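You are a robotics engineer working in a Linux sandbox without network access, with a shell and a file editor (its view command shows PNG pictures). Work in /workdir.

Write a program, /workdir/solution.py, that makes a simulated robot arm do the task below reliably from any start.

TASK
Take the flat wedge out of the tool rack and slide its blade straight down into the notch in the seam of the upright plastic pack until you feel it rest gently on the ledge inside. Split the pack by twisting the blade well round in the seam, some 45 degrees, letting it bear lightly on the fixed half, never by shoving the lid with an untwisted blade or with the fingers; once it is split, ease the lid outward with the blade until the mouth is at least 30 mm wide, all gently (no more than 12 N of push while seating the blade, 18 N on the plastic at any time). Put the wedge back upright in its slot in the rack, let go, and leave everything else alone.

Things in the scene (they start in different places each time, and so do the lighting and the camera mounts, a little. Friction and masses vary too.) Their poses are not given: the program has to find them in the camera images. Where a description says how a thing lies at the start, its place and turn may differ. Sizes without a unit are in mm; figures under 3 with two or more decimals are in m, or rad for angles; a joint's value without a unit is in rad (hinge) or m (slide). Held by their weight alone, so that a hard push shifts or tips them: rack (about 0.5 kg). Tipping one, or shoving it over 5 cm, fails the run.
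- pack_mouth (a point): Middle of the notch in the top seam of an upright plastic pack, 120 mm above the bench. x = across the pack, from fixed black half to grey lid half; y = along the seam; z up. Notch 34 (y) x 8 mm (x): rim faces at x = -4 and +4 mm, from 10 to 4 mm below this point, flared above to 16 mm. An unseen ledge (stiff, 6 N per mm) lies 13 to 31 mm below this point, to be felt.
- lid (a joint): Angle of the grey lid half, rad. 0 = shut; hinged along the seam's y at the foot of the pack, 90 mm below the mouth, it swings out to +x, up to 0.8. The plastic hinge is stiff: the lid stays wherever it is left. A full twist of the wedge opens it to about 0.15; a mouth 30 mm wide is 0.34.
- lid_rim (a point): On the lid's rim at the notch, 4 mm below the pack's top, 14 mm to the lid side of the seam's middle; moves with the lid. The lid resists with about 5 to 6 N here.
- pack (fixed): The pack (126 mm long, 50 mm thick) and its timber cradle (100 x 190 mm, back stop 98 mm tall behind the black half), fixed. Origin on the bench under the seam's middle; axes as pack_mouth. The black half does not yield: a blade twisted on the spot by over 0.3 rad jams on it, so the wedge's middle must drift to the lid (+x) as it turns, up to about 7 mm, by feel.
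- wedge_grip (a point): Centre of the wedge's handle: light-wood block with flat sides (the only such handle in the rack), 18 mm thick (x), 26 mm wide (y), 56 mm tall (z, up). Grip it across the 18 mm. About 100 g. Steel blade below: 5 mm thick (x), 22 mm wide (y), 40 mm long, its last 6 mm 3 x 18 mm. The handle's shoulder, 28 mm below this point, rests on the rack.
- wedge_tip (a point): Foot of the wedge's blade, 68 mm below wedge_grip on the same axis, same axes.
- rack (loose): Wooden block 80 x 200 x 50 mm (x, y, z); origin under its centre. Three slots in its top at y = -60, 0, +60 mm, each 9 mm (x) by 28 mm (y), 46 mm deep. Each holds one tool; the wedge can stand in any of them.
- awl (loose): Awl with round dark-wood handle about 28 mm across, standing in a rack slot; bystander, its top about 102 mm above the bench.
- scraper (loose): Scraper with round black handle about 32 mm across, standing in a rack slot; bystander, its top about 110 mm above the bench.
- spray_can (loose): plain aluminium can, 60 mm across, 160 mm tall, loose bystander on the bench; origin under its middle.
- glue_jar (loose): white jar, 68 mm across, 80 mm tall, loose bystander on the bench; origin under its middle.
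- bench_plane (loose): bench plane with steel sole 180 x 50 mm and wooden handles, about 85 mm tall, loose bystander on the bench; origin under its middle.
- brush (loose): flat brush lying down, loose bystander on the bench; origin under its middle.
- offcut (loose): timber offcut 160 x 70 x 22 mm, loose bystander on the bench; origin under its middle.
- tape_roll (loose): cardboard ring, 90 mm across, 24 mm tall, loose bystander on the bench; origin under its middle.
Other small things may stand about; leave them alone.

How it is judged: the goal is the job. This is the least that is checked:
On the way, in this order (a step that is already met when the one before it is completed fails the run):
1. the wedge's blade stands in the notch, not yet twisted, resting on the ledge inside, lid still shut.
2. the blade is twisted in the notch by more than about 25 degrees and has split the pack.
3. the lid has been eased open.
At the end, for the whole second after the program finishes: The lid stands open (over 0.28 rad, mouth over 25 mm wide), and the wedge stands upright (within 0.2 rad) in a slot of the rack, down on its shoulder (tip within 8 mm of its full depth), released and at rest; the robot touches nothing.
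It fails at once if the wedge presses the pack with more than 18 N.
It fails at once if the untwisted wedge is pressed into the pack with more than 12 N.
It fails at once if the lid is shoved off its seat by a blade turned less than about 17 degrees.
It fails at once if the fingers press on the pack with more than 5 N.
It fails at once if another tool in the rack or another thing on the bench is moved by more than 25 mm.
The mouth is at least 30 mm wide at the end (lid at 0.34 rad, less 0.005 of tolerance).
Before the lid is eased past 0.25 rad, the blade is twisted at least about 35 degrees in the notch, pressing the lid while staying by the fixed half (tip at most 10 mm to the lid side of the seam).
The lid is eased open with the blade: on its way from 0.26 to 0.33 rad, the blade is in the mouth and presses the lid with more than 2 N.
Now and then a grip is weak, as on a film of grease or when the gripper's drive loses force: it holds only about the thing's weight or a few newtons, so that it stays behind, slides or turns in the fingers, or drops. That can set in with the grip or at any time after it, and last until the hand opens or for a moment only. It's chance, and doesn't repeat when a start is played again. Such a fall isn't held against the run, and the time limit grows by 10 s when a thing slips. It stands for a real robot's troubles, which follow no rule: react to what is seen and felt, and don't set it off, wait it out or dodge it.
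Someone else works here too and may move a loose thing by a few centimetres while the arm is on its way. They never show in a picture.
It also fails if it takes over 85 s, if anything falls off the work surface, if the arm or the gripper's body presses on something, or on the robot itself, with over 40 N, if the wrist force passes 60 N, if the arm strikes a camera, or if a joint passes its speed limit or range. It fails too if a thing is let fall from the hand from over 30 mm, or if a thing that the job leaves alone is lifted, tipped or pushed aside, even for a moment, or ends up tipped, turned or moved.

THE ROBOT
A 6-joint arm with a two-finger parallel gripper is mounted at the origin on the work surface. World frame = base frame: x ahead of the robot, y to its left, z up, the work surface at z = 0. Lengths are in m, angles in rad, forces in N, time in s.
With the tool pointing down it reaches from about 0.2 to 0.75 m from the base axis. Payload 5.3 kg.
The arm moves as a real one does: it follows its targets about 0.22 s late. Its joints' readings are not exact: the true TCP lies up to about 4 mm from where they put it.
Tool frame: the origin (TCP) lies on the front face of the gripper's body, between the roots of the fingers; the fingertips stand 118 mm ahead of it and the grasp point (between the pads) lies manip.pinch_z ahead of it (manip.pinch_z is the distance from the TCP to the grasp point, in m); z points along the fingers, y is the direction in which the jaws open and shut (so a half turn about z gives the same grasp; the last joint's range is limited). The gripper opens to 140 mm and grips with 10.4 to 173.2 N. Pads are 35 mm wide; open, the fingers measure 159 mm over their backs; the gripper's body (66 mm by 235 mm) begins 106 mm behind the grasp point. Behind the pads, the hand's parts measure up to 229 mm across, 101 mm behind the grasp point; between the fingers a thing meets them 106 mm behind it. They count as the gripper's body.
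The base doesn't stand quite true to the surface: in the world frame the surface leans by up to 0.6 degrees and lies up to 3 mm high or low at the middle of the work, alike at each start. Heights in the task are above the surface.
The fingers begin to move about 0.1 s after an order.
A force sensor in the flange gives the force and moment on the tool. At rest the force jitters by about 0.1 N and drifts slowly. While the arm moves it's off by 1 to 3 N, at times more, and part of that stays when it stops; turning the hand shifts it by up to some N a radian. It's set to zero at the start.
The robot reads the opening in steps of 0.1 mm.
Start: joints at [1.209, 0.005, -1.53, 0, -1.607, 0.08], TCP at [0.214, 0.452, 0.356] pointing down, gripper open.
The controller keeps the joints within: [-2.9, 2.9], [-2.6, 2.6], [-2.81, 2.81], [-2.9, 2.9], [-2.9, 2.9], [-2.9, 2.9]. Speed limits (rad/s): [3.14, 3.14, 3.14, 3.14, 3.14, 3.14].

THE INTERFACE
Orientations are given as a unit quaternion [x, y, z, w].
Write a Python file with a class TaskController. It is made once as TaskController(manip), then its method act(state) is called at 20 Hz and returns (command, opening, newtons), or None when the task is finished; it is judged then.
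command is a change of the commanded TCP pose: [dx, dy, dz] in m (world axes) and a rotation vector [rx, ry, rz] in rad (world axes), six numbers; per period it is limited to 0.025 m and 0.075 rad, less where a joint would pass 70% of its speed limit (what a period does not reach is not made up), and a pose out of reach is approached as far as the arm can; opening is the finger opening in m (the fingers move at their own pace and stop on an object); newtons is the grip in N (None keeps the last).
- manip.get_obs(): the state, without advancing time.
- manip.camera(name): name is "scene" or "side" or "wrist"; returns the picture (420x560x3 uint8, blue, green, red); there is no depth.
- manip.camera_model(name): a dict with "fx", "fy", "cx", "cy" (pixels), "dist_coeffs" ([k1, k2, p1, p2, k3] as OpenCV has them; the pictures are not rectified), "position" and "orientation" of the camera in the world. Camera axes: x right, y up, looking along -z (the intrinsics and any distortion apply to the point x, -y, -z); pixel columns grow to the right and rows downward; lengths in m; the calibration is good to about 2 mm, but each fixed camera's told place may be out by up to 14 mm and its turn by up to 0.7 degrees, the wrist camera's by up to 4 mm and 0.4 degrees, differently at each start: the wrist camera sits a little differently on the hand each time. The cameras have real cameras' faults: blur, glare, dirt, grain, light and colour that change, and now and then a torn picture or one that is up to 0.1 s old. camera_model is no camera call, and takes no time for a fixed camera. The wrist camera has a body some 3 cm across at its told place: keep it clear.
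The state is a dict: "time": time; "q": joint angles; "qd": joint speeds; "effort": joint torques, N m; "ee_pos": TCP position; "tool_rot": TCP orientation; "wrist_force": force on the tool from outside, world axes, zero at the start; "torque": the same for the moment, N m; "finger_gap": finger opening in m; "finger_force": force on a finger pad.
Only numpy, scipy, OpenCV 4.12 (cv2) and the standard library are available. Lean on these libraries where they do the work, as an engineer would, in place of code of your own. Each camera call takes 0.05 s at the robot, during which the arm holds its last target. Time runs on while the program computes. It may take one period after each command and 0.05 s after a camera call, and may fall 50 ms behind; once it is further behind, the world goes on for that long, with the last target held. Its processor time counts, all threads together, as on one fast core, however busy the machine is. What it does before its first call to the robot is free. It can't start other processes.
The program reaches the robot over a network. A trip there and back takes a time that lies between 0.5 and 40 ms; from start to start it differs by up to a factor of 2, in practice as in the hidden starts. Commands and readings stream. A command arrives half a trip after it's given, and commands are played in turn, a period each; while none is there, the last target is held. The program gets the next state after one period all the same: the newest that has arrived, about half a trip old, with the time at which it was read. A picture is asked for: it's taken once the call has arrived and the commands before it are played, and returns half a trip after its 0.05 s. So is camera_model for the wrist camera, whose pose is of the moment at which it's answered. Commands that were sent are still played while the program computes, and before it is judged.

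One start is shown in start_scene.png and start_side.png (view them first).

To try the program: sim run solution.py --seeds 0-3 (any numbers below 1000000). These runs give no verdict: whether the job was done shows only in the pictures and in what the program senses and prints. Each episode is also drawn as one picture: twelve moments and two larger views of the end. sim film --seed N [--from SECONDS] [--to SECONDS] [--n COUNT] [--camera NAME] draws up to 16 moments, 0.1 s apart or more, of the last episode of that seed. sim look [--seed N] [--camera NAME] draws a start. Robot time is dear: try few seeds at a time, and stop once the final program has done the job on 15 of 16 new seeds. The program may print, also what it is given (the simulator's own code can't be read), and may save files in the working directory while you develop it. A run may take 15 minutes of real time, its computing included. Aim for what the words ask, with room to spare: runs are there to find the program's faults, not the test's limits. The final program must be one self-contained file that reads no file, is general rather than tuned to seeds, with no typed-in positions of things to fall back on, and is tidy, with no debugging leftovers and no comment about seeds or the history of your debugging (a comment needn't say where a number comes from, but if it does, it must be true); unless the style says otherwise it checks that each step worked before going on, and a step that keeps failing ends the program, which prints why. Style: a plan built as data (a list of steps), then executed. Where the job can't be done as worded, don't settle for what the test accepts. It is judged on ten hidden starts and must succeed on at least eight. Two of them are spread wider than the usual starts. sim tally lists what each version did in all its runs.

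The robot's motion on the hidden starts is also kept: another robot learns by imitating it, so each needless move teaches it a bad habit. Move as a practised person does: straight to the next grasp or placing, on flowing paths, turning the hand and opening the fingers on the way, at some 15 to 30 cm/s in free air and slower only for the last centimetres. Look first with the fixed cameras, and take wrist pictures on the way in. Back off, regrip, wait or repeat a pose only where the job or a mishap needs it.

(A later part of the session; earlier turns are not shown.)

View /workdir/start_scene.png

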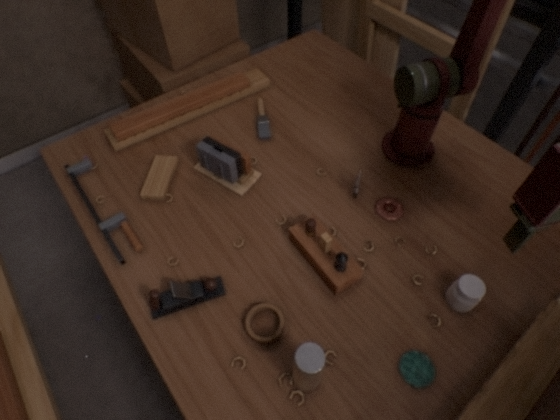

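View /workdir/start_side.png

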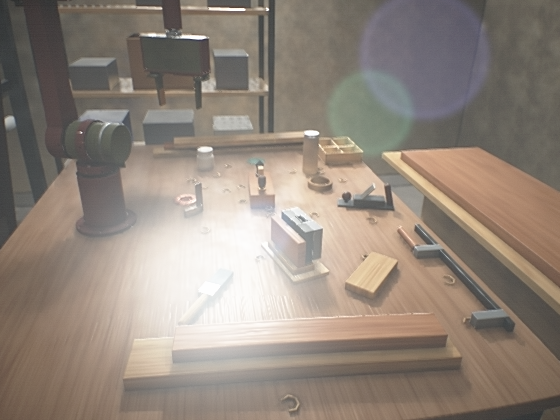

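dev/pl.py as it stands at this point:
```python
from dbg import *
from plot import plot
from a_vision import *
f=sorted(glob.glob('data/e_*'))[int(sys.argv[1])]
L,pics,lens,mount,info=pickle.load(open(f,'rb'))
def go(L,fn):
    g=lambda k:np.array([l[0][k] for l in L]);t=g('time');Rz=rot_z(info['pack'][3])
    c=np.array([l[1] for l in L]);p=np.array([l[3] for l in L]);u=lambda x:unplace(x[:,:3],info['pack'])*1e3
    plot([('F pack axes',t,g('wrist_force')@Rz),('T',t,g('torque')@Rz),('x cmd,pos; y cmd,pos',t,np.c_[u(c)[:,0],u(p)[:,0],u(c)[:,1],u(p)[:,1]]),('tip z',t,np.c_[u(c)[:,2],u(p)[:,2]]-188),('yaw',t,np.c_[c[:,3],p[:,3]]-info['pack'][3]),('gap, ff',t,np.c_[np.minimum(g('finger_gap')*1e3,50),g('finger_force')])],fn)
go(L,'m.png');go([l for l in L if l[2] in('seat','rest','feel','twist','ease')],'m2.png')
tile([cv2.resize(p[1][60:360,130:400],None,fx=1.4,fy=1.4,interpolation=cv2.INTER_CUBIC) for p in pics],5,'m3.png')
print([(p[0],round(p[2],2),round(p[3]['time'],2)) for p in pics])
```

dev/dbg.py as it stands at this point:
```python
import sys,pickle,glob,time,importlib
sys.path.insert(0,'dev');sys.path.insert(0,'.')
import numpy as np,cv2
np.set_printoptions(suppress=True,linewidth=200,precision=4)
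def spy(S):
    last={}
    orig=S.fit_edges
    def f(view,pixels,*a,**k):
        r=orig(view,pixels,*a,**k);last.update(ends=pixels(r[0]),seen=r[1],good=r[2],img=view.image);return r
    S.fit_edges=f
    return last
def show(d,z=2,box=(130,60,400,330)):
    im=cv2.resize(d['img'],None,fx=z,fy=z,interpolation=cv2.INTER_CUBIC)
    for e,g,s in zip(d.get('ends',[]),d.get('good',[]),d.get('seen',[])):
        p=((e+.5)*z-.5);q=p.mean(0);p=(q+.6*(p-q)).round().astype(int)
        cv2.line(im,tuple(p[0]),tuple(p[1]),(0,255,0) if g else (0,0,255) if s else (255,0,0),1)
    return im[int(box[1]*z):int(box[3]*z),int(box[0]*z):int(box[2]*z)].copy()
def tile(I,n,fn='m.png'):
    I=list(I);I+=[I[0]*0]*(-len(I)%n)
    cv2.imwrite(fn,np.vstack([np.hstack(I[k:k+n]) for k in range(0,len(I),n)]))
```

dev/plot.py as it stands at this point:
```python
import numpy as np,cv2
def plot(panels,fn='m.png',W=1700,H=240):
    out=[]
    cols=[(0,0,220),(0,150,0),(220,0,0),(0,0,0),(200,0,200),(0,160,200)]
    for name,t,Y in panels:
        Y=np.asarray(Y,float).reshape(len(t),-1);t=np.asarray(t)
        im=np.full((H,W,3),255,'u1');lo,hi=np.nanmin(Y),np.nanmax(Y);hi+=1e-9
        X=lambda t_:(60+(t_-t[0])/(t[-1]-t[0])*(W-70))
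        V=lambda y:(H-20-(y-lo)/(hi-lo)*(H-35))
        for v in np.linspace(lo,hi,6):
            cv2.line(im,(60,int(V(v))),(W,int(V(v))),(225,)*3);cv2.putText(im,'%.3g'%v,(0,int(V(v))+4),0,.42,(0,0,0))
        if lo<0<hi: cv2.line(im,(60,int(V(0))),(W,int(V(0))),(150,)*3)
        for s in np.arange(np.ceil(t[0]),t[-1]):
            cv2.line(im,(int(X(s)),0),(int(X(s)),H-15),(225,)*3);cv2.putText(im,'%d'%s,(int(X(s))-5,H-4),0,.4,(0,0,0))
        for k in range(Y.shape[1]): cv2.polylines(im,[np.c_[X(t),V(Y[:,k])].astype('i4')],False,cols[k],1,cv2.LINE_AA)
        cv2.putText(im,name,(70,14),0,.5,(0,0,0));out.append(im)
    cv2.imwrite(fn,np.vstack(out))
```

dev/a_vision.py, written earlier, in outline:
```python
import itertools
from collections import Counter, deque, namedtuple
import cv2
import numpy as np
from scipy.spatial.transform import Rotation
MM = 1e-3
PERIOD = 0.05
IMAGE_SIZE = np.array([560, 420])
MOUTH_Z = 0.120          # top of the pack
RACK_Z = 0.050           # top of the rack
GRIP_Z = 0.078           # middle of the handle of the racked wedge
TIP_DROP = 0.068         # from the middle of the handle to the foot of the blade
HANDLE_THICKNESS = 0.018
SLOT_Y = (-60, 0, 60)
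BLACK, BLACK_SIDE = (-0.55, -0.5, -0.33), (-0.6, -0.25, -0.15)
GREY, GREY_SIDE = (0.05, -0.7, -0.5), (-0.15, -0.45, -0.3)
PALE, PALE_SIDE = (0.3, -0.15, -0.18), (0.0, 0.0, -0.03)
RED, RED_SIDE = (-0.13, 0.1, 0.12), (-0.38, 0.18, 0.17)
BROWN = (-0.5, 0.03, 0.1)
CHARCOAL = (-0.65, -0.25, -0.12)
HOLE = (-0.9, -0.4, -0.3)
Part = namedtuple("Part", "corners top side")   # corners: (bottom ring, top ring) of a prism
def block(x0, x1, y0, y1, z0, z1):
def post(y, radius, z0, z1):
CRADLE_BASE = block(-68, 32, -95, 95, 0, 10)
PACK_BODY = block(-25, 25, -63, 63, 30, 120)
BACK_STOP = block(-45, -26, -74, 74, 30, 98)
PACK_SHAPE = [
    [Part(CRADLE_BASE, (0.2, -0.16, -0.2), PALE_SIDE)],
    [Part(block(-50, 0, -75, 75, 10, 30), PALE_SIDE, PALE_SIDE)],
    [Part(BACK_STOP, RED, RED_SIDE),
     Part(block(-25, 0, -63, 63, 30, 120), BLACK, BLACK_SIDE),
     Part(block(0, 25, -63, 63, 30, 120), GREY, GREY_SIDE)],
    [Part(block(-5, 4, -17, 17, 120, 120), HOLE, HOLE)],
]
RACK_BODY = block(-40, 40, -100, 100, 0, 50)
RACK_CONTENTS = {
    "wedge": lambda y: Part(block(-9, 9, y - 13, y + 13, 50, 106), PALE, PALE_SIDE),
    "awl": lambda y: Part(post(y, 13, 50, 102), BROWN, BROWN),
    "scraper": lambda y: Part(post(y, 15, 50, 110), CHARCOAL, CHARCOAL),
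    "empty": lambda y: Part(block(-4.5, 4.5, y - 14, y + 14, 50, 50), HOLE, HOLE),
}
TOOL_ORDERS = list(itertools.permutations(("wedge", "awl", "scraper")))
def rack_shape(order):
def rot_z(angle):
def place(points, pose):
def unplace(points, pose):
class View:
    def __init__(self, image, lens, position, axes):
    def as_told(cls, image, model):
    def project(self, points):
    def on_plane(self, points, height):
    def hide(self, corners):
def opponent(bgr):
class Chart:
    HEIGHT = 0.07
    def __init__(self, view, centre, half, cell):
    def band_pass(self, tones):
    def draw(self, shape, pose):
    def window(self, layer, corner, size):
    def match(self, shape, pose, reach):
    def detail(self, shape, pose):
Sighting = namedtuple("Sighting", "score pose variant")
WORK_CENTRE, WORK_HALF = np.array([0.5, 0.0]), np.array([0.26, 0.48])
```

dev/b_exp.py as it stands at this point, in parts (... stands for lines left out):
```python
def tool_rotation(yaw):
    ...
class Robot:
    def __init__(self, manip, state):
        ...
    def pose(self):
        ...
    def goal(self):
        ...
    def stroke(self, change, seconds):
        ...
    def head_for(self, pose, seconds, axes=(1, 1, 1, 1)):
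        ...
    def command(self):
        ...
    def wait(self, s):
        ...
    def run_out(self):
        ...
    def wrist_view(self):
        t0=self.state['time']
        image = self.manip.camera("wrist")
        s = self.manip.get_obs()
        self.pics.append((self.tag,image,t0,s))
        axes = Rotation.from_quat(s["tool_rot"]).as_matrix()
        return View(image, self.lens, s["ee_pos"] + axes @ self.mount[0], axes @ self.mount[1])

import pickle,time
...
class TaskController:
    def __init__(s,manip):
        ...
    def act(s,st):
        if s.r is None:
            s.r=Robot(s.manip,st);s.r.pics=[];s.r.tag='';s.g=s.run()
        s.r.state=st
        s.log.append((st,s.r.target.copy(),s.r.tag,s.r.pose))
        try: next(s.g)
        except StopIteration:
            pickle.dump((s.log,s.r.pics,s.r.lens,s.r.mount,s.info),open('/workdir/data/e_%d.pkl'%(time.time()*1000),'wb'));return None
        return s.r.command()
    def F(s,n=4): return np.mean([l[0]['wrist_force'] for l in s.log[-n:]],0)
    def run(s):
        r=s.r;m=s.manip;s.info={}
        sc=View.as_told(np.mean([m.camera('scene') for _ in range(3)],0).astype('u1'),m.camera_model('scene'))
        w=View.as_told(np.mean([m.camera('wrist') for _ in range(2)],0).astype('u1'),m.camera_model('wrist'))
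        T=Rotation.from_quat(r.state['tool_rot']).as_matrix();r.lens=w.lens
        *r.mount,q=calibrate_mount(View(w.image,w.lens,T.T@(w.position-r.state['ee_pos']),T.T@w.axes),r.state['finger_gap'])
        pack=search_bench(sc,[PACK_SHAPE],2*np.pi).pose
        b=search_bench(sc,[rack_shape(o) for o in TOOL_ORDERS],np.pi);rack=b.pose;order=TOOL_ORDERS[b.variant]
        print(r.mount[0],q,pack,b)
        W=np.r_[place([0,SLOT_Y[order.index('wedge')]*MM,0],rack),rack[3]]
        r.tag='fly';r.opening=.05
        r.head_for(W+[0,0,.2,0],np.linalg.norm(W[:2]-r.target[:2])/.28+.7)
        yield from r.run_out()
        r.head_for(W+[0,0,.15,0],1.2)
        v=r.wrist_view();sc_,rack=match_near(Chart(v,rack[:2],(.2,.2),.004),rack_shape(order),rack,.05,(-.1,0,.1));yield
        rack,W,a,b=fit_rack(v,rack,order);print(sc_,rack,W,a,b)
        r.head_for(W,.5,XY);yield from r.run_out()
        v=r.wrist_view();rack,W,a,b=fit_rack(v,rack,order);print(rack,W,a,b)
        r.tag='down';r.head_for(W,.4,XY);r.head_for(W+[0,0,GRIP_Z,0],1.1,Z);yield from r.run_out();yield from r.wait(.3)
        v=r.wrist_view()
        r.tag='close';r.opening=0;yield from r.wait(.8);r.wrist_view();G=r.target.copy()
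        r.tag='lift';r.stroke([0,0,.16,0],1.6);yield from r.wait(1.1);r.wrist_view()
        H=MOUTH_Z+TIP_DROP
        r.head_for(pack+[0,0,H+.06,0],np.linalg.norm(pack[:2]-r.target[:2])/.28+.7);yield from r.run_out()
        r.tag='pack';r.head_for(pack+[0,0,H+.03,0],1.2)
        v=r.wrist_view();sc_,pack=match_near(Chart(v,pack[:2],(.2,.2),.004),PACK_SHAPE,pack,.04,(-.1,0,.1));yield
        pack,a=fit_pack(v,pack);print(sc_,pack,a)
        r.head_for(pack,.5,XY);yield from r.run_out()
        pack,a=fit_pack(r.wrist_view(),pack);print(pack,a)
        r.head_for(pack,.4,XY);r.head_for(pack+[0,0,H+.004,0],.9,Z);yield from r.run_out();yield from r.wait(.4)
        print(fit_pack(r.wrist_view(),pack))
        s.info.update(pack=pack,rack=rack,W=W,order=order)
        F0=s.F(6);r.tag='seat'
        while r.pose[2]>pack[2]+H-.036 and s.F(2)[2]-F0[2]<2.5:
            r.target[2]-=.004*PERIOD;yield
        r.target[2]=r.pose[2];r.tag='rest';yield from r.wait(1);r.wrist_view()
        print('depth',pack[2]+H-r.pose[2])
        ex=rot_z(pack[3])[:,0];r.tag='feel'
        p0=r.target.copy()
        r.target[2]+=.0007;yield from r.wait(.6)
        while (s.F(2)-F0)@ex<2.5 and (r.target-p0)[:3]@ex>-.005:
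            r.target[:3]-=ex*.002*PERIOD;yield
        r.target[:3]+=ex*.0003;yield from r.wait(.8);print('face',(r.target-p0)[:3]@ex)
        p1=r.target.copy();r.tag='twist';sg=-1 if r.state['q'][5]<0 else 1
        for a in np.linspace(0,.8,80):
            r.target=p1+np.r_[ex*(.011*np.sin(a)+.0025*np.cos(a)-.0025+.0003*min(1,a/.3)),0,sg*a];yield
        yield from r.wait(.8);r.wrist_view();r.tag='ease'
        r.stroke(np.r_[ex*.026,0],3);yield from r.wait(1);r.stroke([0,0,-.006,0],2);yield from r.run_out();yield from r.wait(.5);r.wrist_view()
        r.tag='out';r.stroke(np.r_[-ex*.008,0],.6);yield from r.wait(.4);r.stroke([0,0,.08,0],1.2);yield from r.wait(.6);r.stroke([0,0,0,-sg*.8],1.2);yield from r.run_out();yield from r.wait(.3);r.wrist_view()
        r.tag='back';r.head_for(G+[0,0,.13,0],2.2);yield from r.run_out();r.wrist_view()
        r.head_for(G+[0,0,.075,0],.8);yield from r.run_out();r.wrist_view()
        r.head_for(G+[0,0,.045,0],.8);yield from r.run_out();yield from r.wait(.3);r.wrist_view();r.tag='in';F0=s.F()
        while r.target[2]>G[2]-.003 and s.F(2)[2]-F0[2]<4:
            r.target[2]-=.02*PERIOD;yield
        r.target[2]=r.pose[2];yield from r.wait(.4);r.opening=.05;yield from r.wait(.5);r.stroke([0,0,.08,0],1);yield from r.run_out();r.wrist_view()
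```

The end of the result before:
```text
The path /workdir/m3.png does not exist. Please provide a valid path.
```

```bash
cd /workdir; python3 - <<'E'
s=open('dev/b_exp.py').read()
s=s.replace("min(1,a/.3)),0,sg*a]","min(1,a/.3)),sg*a]")
s=s.replace("except StopIteration:","except Exception as e:\n            print(repr(e))")
s=s.replace("""        return View(image, self.lens, s["ee_pos"] + axes @ self.mount[0], axes @ self.mount[1])
""","""        view = View(image, self.lens, s["ee_pos"] + axes @ self.mount[0], axes @ self.mount[1])
        g = s["finger_gap"] / 2 / MM
        parts = [block(-18, 18, g, g + 10, 20, 118), block(-18, 18, -g - 10, -g, 20, 118), block(-18, 18, g, g+15, 20, 70), block(-18, 18, -g - 15, -g, 20, 70), block(-40, 18, -70, 70, 0, 29), block(-40,33,-70,70,-20,0)]
        if g < 12: parts += [block(-13,13,-9,9,78,135), block(-11,11,-2.5,2.5,135,175)]
        for p in parts: view.hide(p @ axes.T + s["ee_pos"])
        return view
""")
open('dev/b_exp.py','w').write(s)
E
cat dev/a_vision.py dev/b_exp.py > dev/exp.py; sim run dev/exp.py --seeds 0; python3 dev/pl.py -1
```

View /workdir/m2.png

View /workdir/m3.png

```text
seed 0: ran (44.76 s, 0.44 s of it while the program computed)
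  peaks (forces smoothed over 0.04 s; joint_speed as a share of its limit): {'wrist_N': 26.06, 'joint_speed': 0.39}
  printed:
    [ 0.09405061  0.01662951 -0.09129332] 1.0 [ 0.634       0.1         0.         -0.33179939] Sighting(score=0.6303081115086874, pose=array([ 0.478     , -0.248     ,  0.        ,  0.19179939]), variant=5)
    0.615679939587911 [ 0.48588991 -0.25042105 -0.00312454  0.16468276] [ 0.47590872 -0.189558   -0.00312454  0.15337957] 0.8333333333333334 1.0
    [ 0.48379942 -0.24718961 -0.00352449  0.16105721] [ 0.47409545 -0.18610234 -0.00352449  0.11048418] 0.8125 0.9117647058823529
    0.6374562382698059 [ 0.63799382  0.10335748 -0.00289178 -0.34037268] 0.8723404255319149
    [ 0.63716831  0.10100517 -0.00448017 -0.33292633] 0.813953488372093
    (array([ 0.63709019,  0.10069306, -0.00431115, -0.33471302]), np.float64(0.9512195121951219))
    depth 0.02241712364344836
    face -0.0020999999999988493
    StopIteration()
seed 0 drawn, picture: /workdir/pics/film_33_0.png
1 run
[('fly', 3.88, 3.94), ('fly', 5.14, 5.21), ('down', 6.61, 6.67), ('close', 7.47, 7.53), ('lift', 8.62, 8.69), ('pack', 10.54, 10.6), ('pack', 11.8, 11.86), ('pack', 13.16, 13.22), ('rest', 21.18, 21.23), ('twist', 28.63, 28.69), ('ease', 32.19, 32.26), ('out', 34.76, 34.82), ('back', 37.02, 37.08), ('back', 37.88, 37.94), ('back', 39.04, 39.1), ('in', 43.4, 43.46)]
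```

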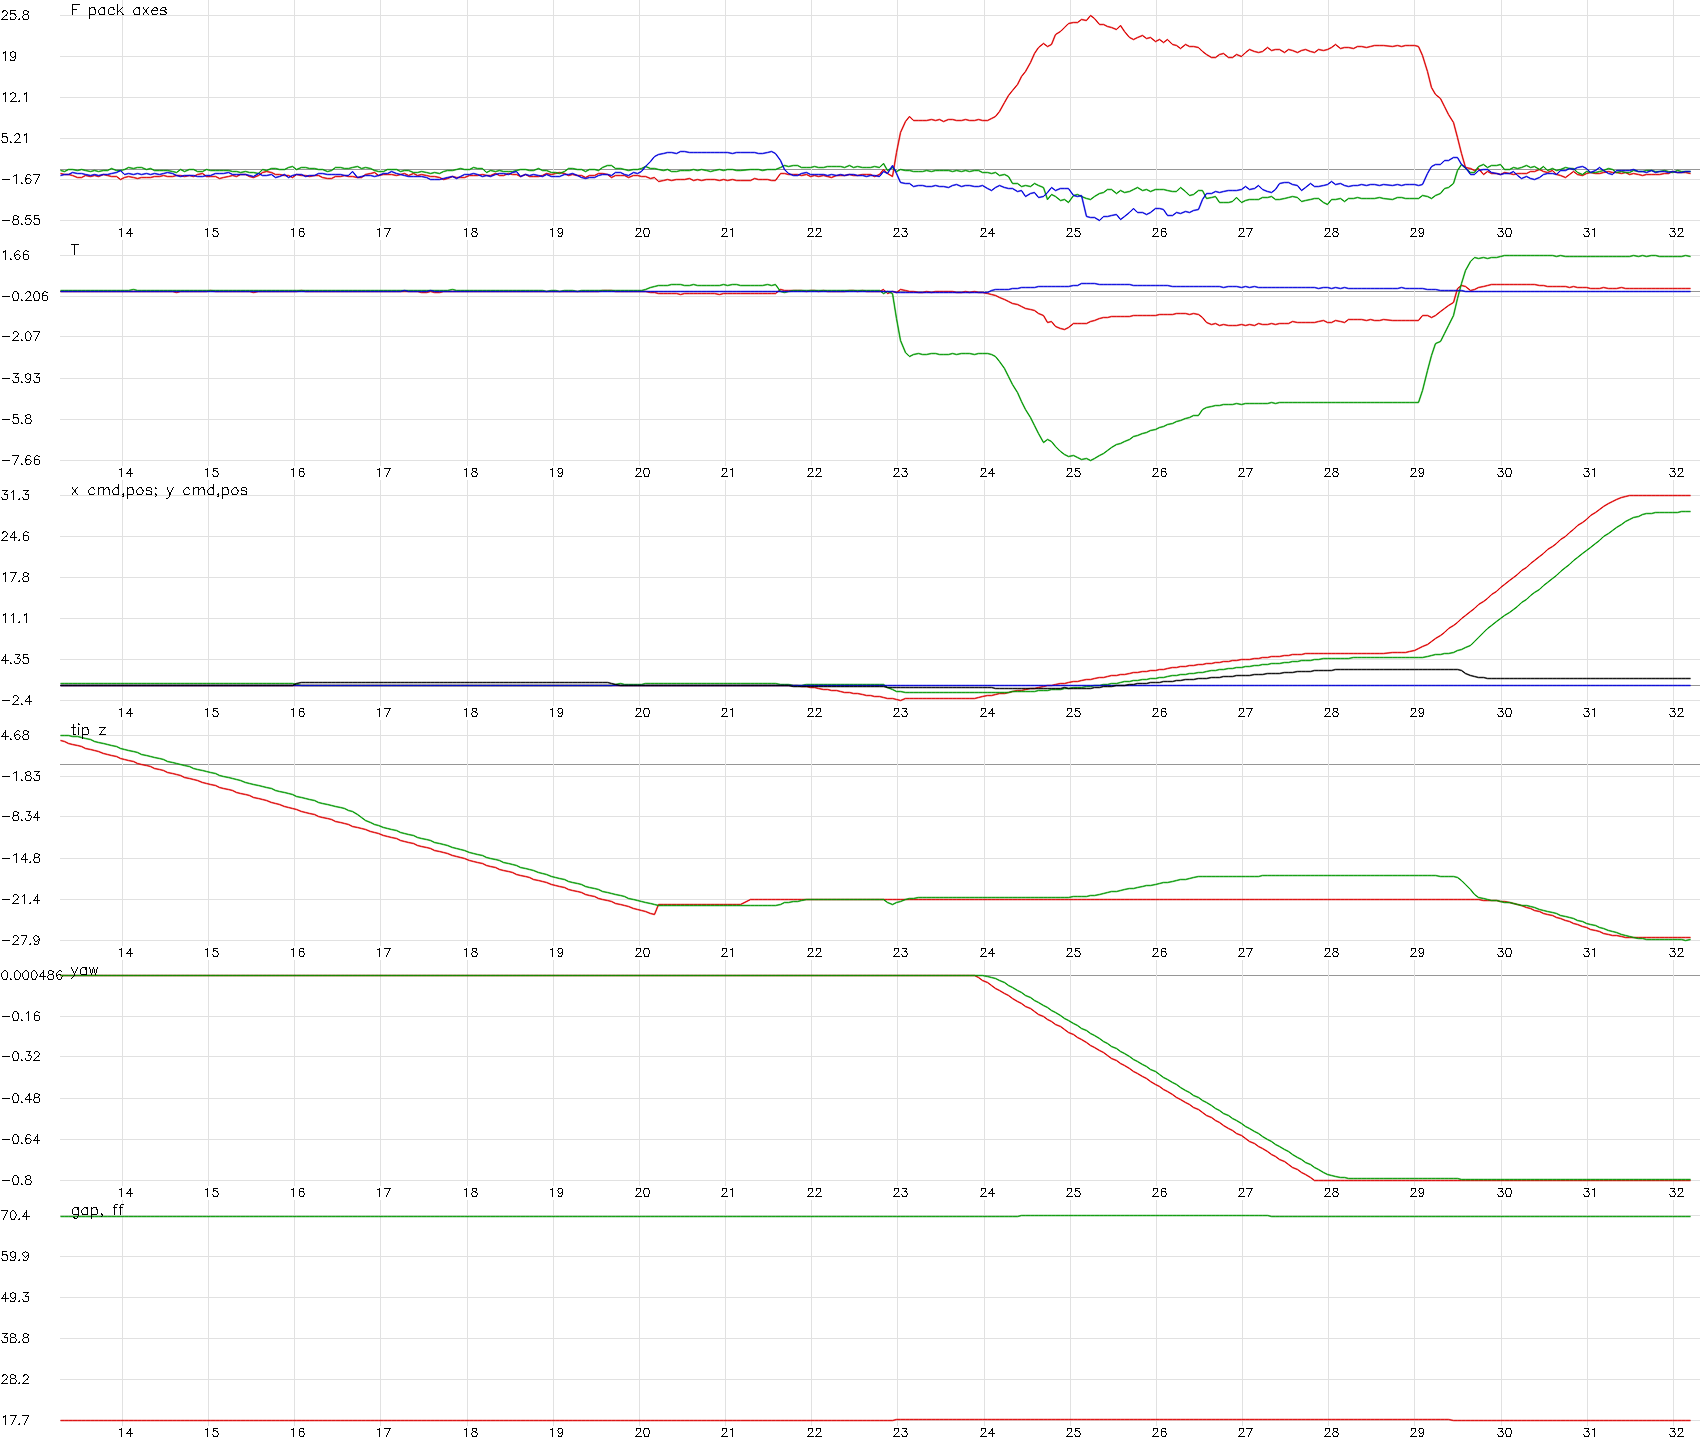

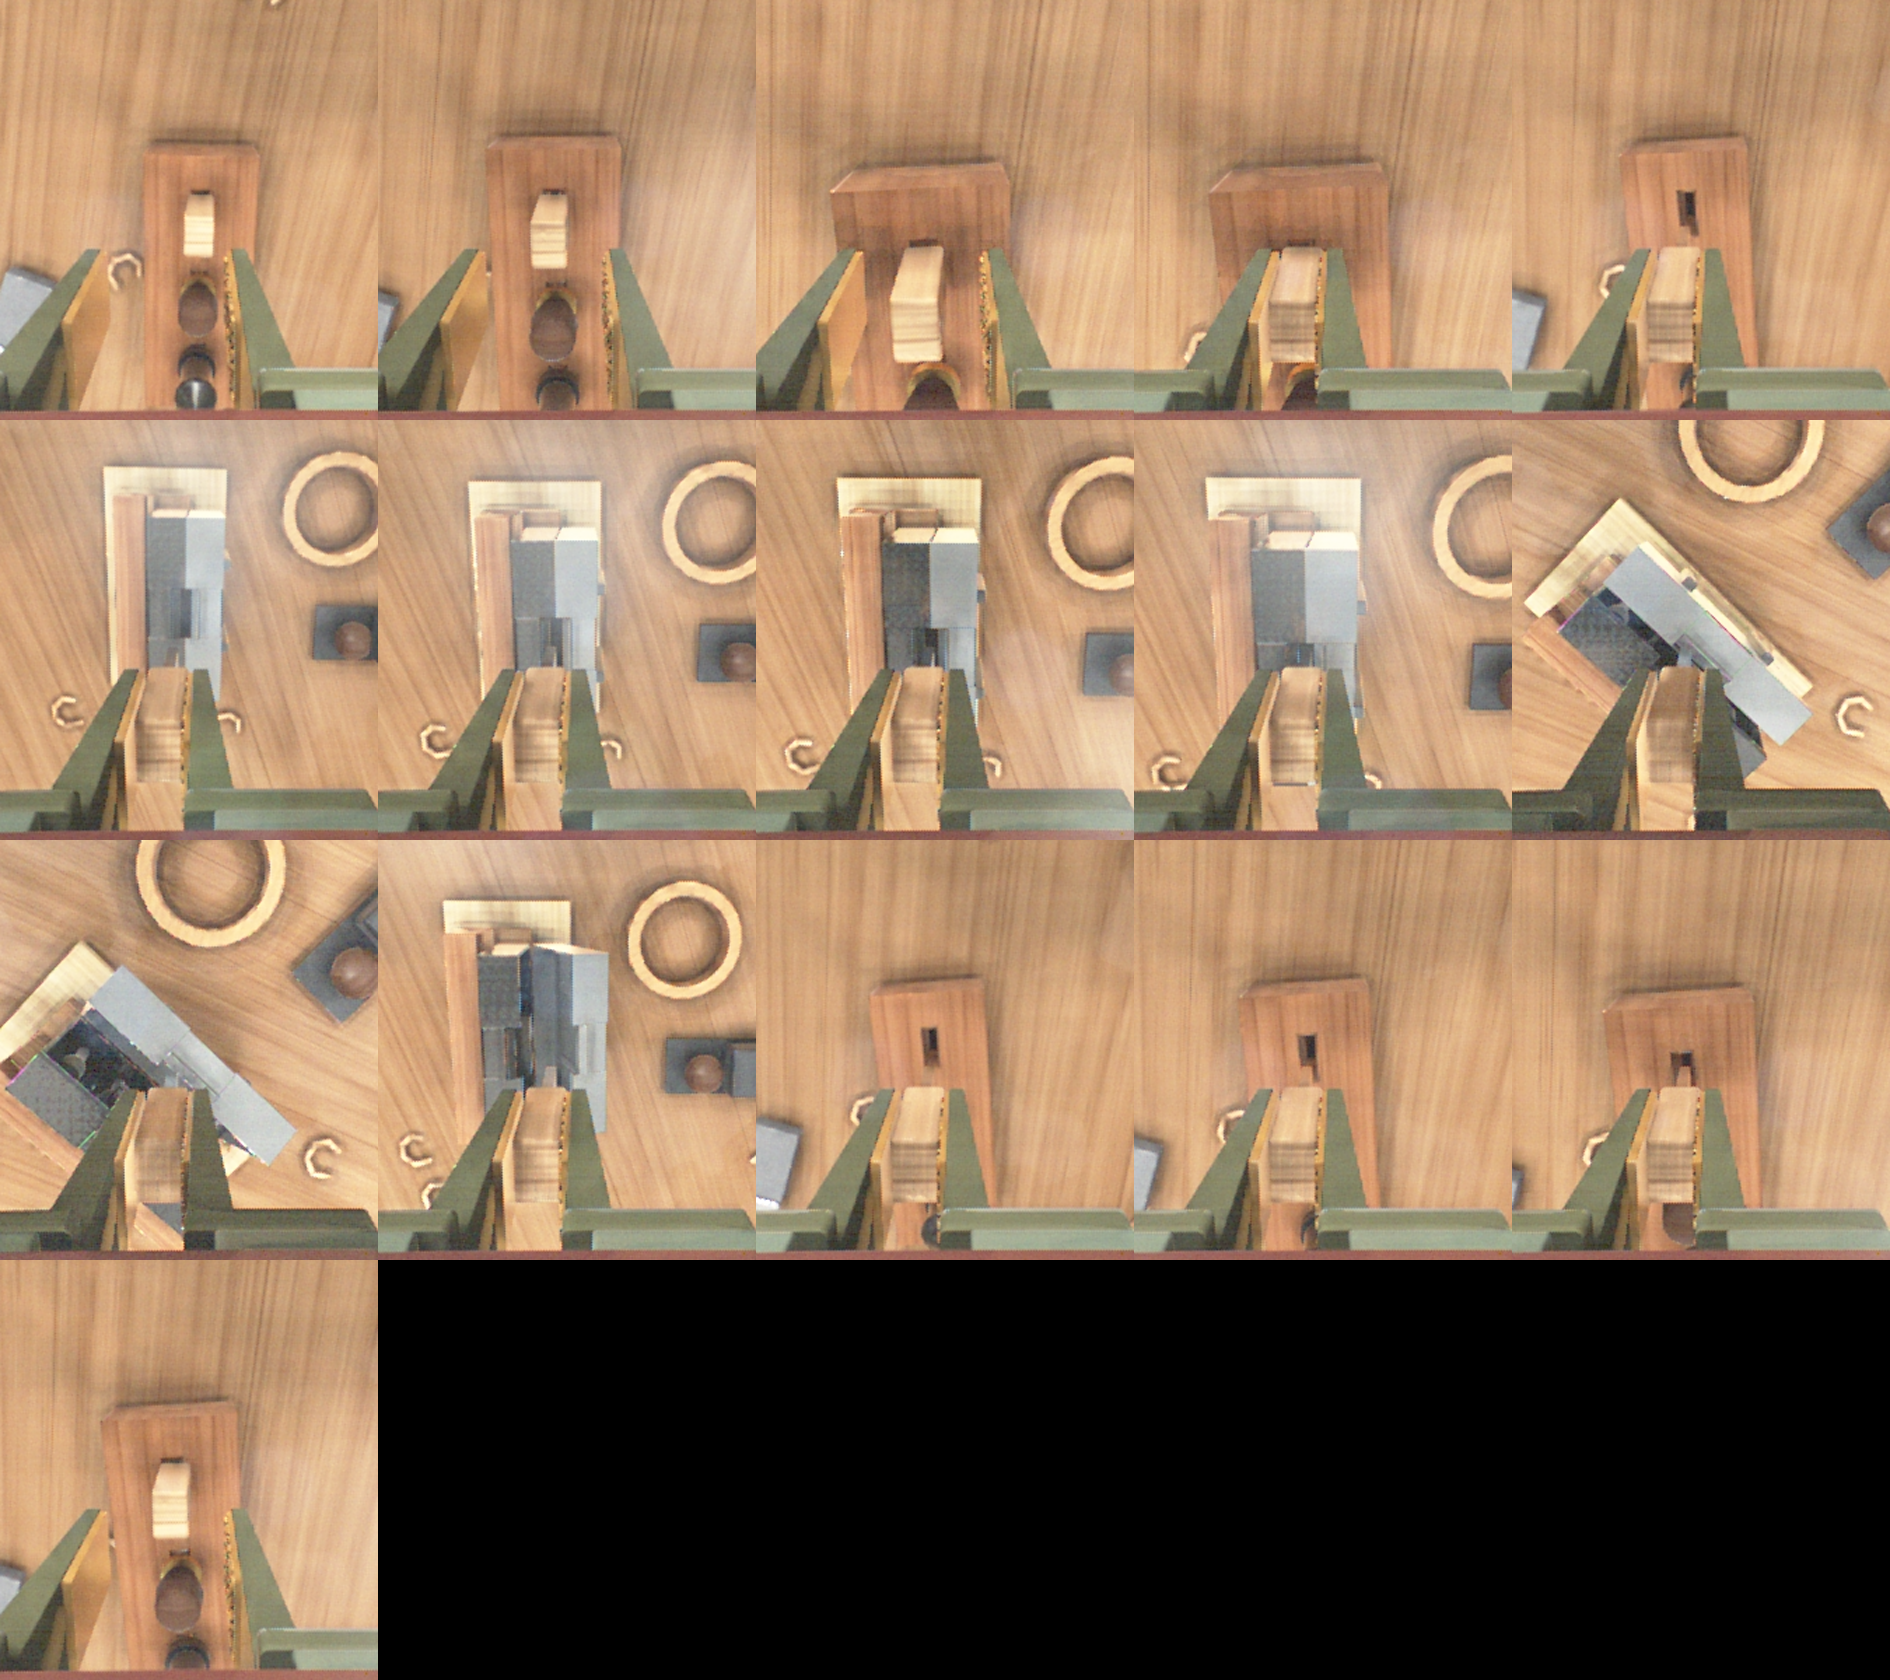

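```bash
cd /workdir; cat > dev/kin.py <<'E'
from dbg import *
from plot import plot
from scipy.spatial.transform import Rotation as R
from scipy.optimize import least_squares
L,pics,lens,mount,info=pickle.load(open(sorted(glob.glob('data/e_*'))[0],'rb'))
P,L1=pickle.load(open('data/p1.pkl','rb'))
S=[l[0] for l in L[::8]+L1[::8]]
q=np.array([s['q'] for s in S]);p=np.array([s['ee_pos'] for s in S]);r=R.from_quat([s['tool_rot'] for s in S])
def fk(x,q):
    # product of exponentials with free points
    ax=np.array([[0,0,1],[0,1,0],[0,-1,0],[0,0,1],[0,-1,0],[0,0,1.]])
    off=x[:21].reshape(7,3);Rr=R.identity(len(q));pos=np.zeros((len(q),3))
    for k in range(6):
        pos=pos+Rr.apply(off[k]);Rr=Rr*R.from_rotvec(np.outer(q[:,k],ax[k]))
    return pos+Rr.apply(off[6]),Rr*R.from_rotvec(x[21:])
x0=np.r_[0,0,0,0,0,.2,0,0,.5,0,0,0,0,0,.45,0,0,0,0,0,.3,0,0,3.1]
def res(x):
    a,b=fk(x,q);return np.r_[(a-p).ravel(),(b*r.inv()).as_rotvec().ravel(),1e-4*(x-x0)]
x=least_squares(res,x0).x;print(x,np.abs(res(x)).max())
def ik(pos,rot,q):
    q=q.copy()
    for _ in range(3):
        a,b=fk(x,q);e=np.c_[pos-a,(rot*b.inv()).as_rotvec()]
        J=np.stack([np.c_[(lambda c,d:np.c_[c-a,(d*b.inv()).as_rotvec()])(*fk(x,q+1e-5*np.eye(6)[k]))]/1e-5 for k in range(6)],2)
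        q+=np.linalg.solve(J,e[...,None])[...,0]
    return q
def joint(L):
    g=lambda k:np.array([l[0][k] for l in L]);t=g('time');c=np.array([l[1] for l in L])
    rot=R.from_euler('xz',np.c_[np.full(len(c),np.pi),c[:,3]+np.pi/2]);qc=ik(c[:,:3]+[0,0,.1064],rot,g('q'))
    return t,qc,g('q'),g('effort')
if __name__=='__main__':
  t,qc,qq,ef=joint(L);m=(t>12)&(t<33)
  plot([('q%d cmd,act (mrad)'%(k+1),t[m],1e3*(np.c_[qc[m,k],qq[m,k]]-qc[m,k][0])) for k in (0,1,2,4)]+[('err lagged q1,q2,q3,q4,q5',t[m],1e3*np.array([np.interp(t[m]-.17,t,qc[:,k])-qq[m,k] for k in range(5)]).T),('effort',t[m],ef[m]-ef[m][0])])
E
python3 dev/kin.py
```

View /workdir/m.png

```text
[ 0.     -0.      0.026  -0.      0.0049  0.226  -0.      0.0049  0.3975 -0.      0.0049  0.0233  0.     -0.0274  0.4733 -0.     -0.0274  0.0055 -0.      0.      0.3055 -0.      0.      3.1416] 1.0248999952063603e-05
```

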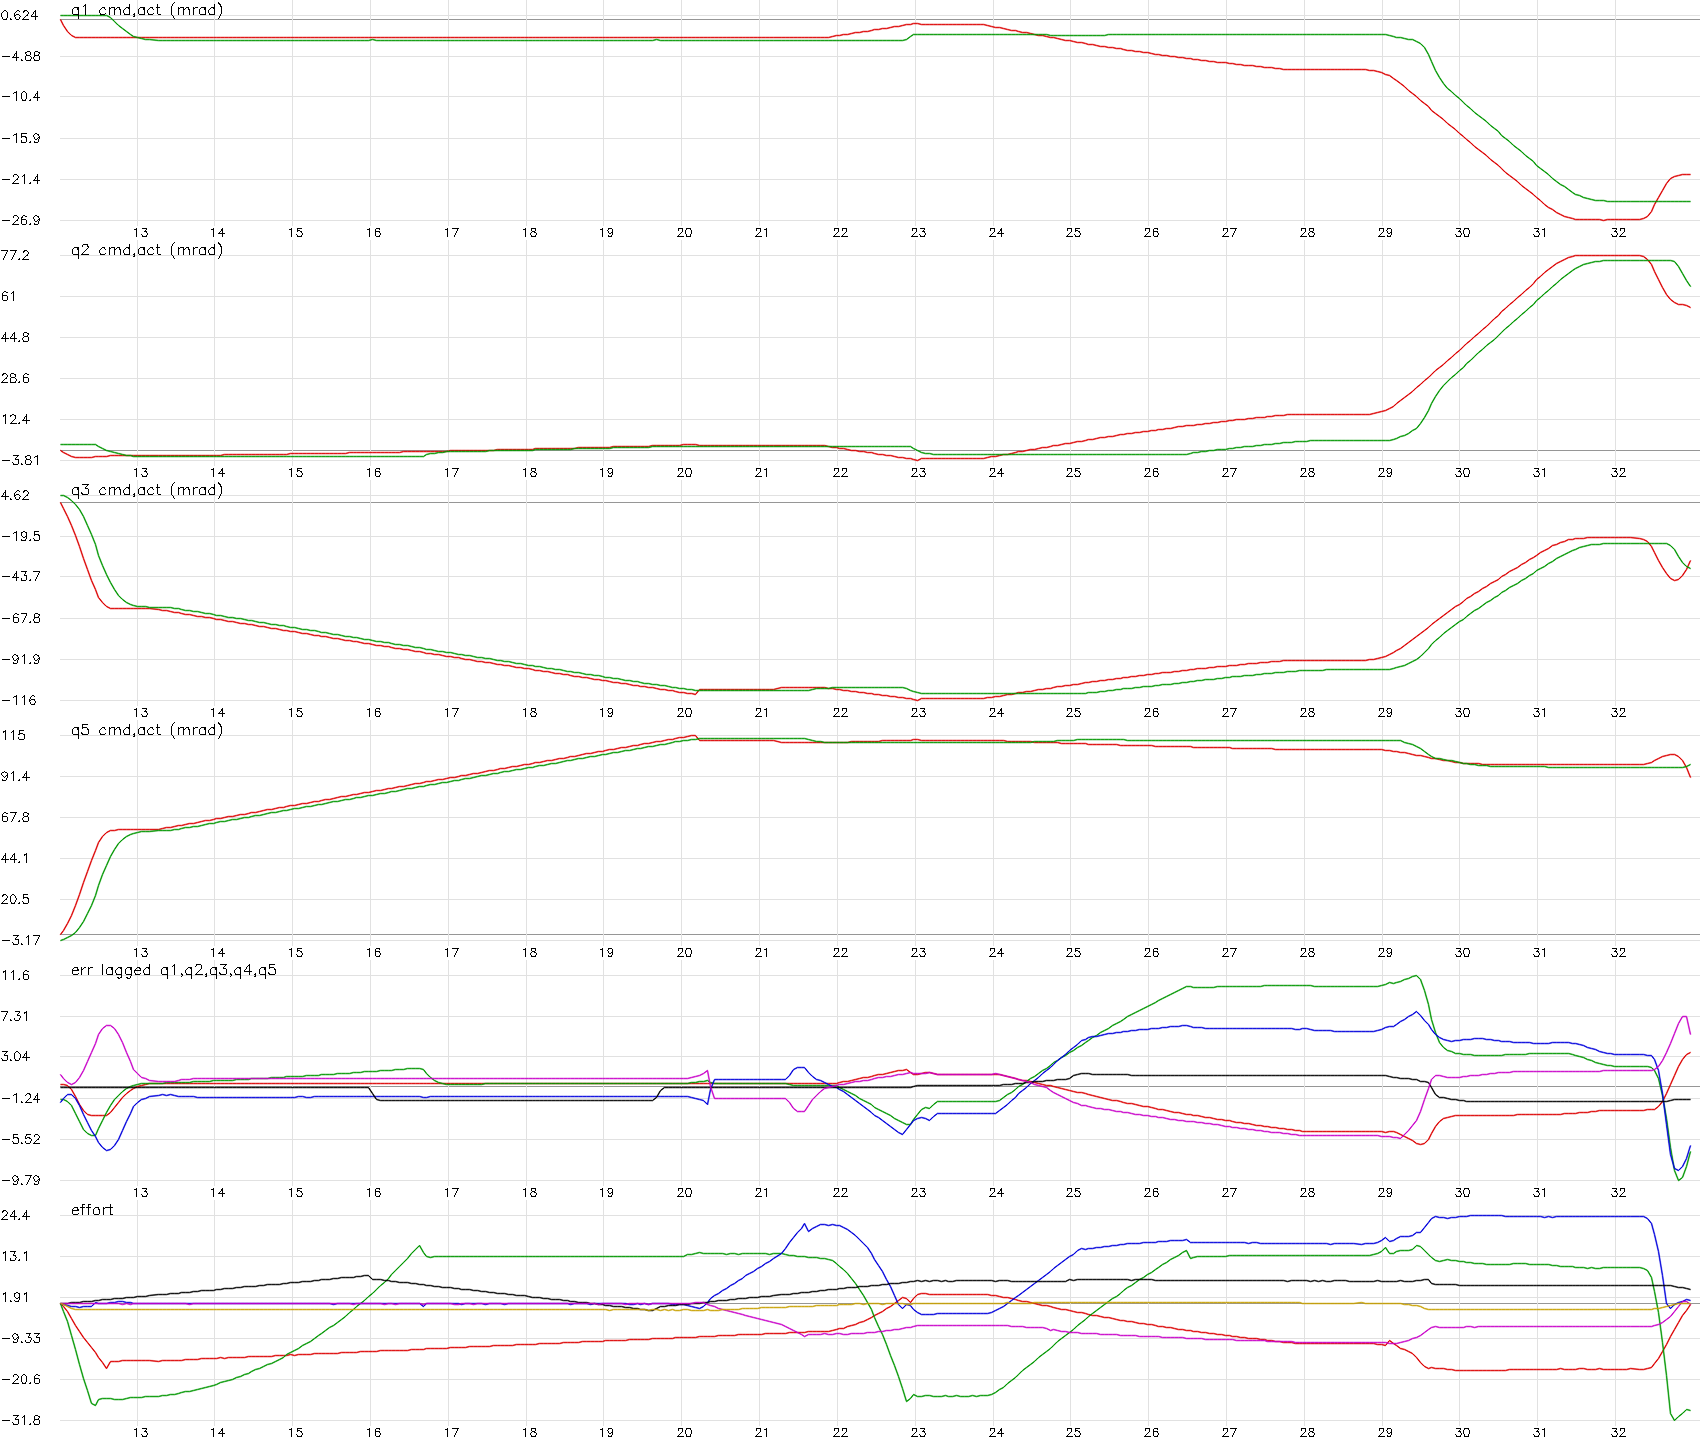

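```bash
cd /workdir; python3 - <<'E'
import sys;sys.path.insert(0,'dev')
from dbg import *
from a_vision import *
from plot import plot
L,pics,lens,mount,info=pickle.load(open(sorted(glob.glob('data/e_*'))[0],'rb'))
z=lambda k,b:cv2.resize(pics[k][1][b[1]:b[3],b[0]:b[2]],None,fx=4,fy=4,interpolation=cv2.INTER_CUBIC)
tile([z(k,(200,190,300,350)) for k in (3,4,5,12,14)]+[z(k,(200,130,300,290)) for k in (11,8)]+[z(9,(200,150,300,310)),z(10,(190,150,290,310)),z(13,(200,150,300,310))],5)
g=lambda k:np.array([l[0][k] for l in L]);t=g('time');p=np.array([l[3] for l in L]);c=np.array([l[1] for l in L])
F=g('wrist_force');T=g('torque')
m=t<19;m2=t>32.5
plot([('F',t[m],F[m]),('T',t[m],T[m]),('F',t[m2],F[m2]),('T',t[m2],T[m2]),('z',t[m2],np.c_[c[m2,2],p[m2,2]])],'m2.png')
E
```

View /workdir/m.png

View /workdir/m2.png

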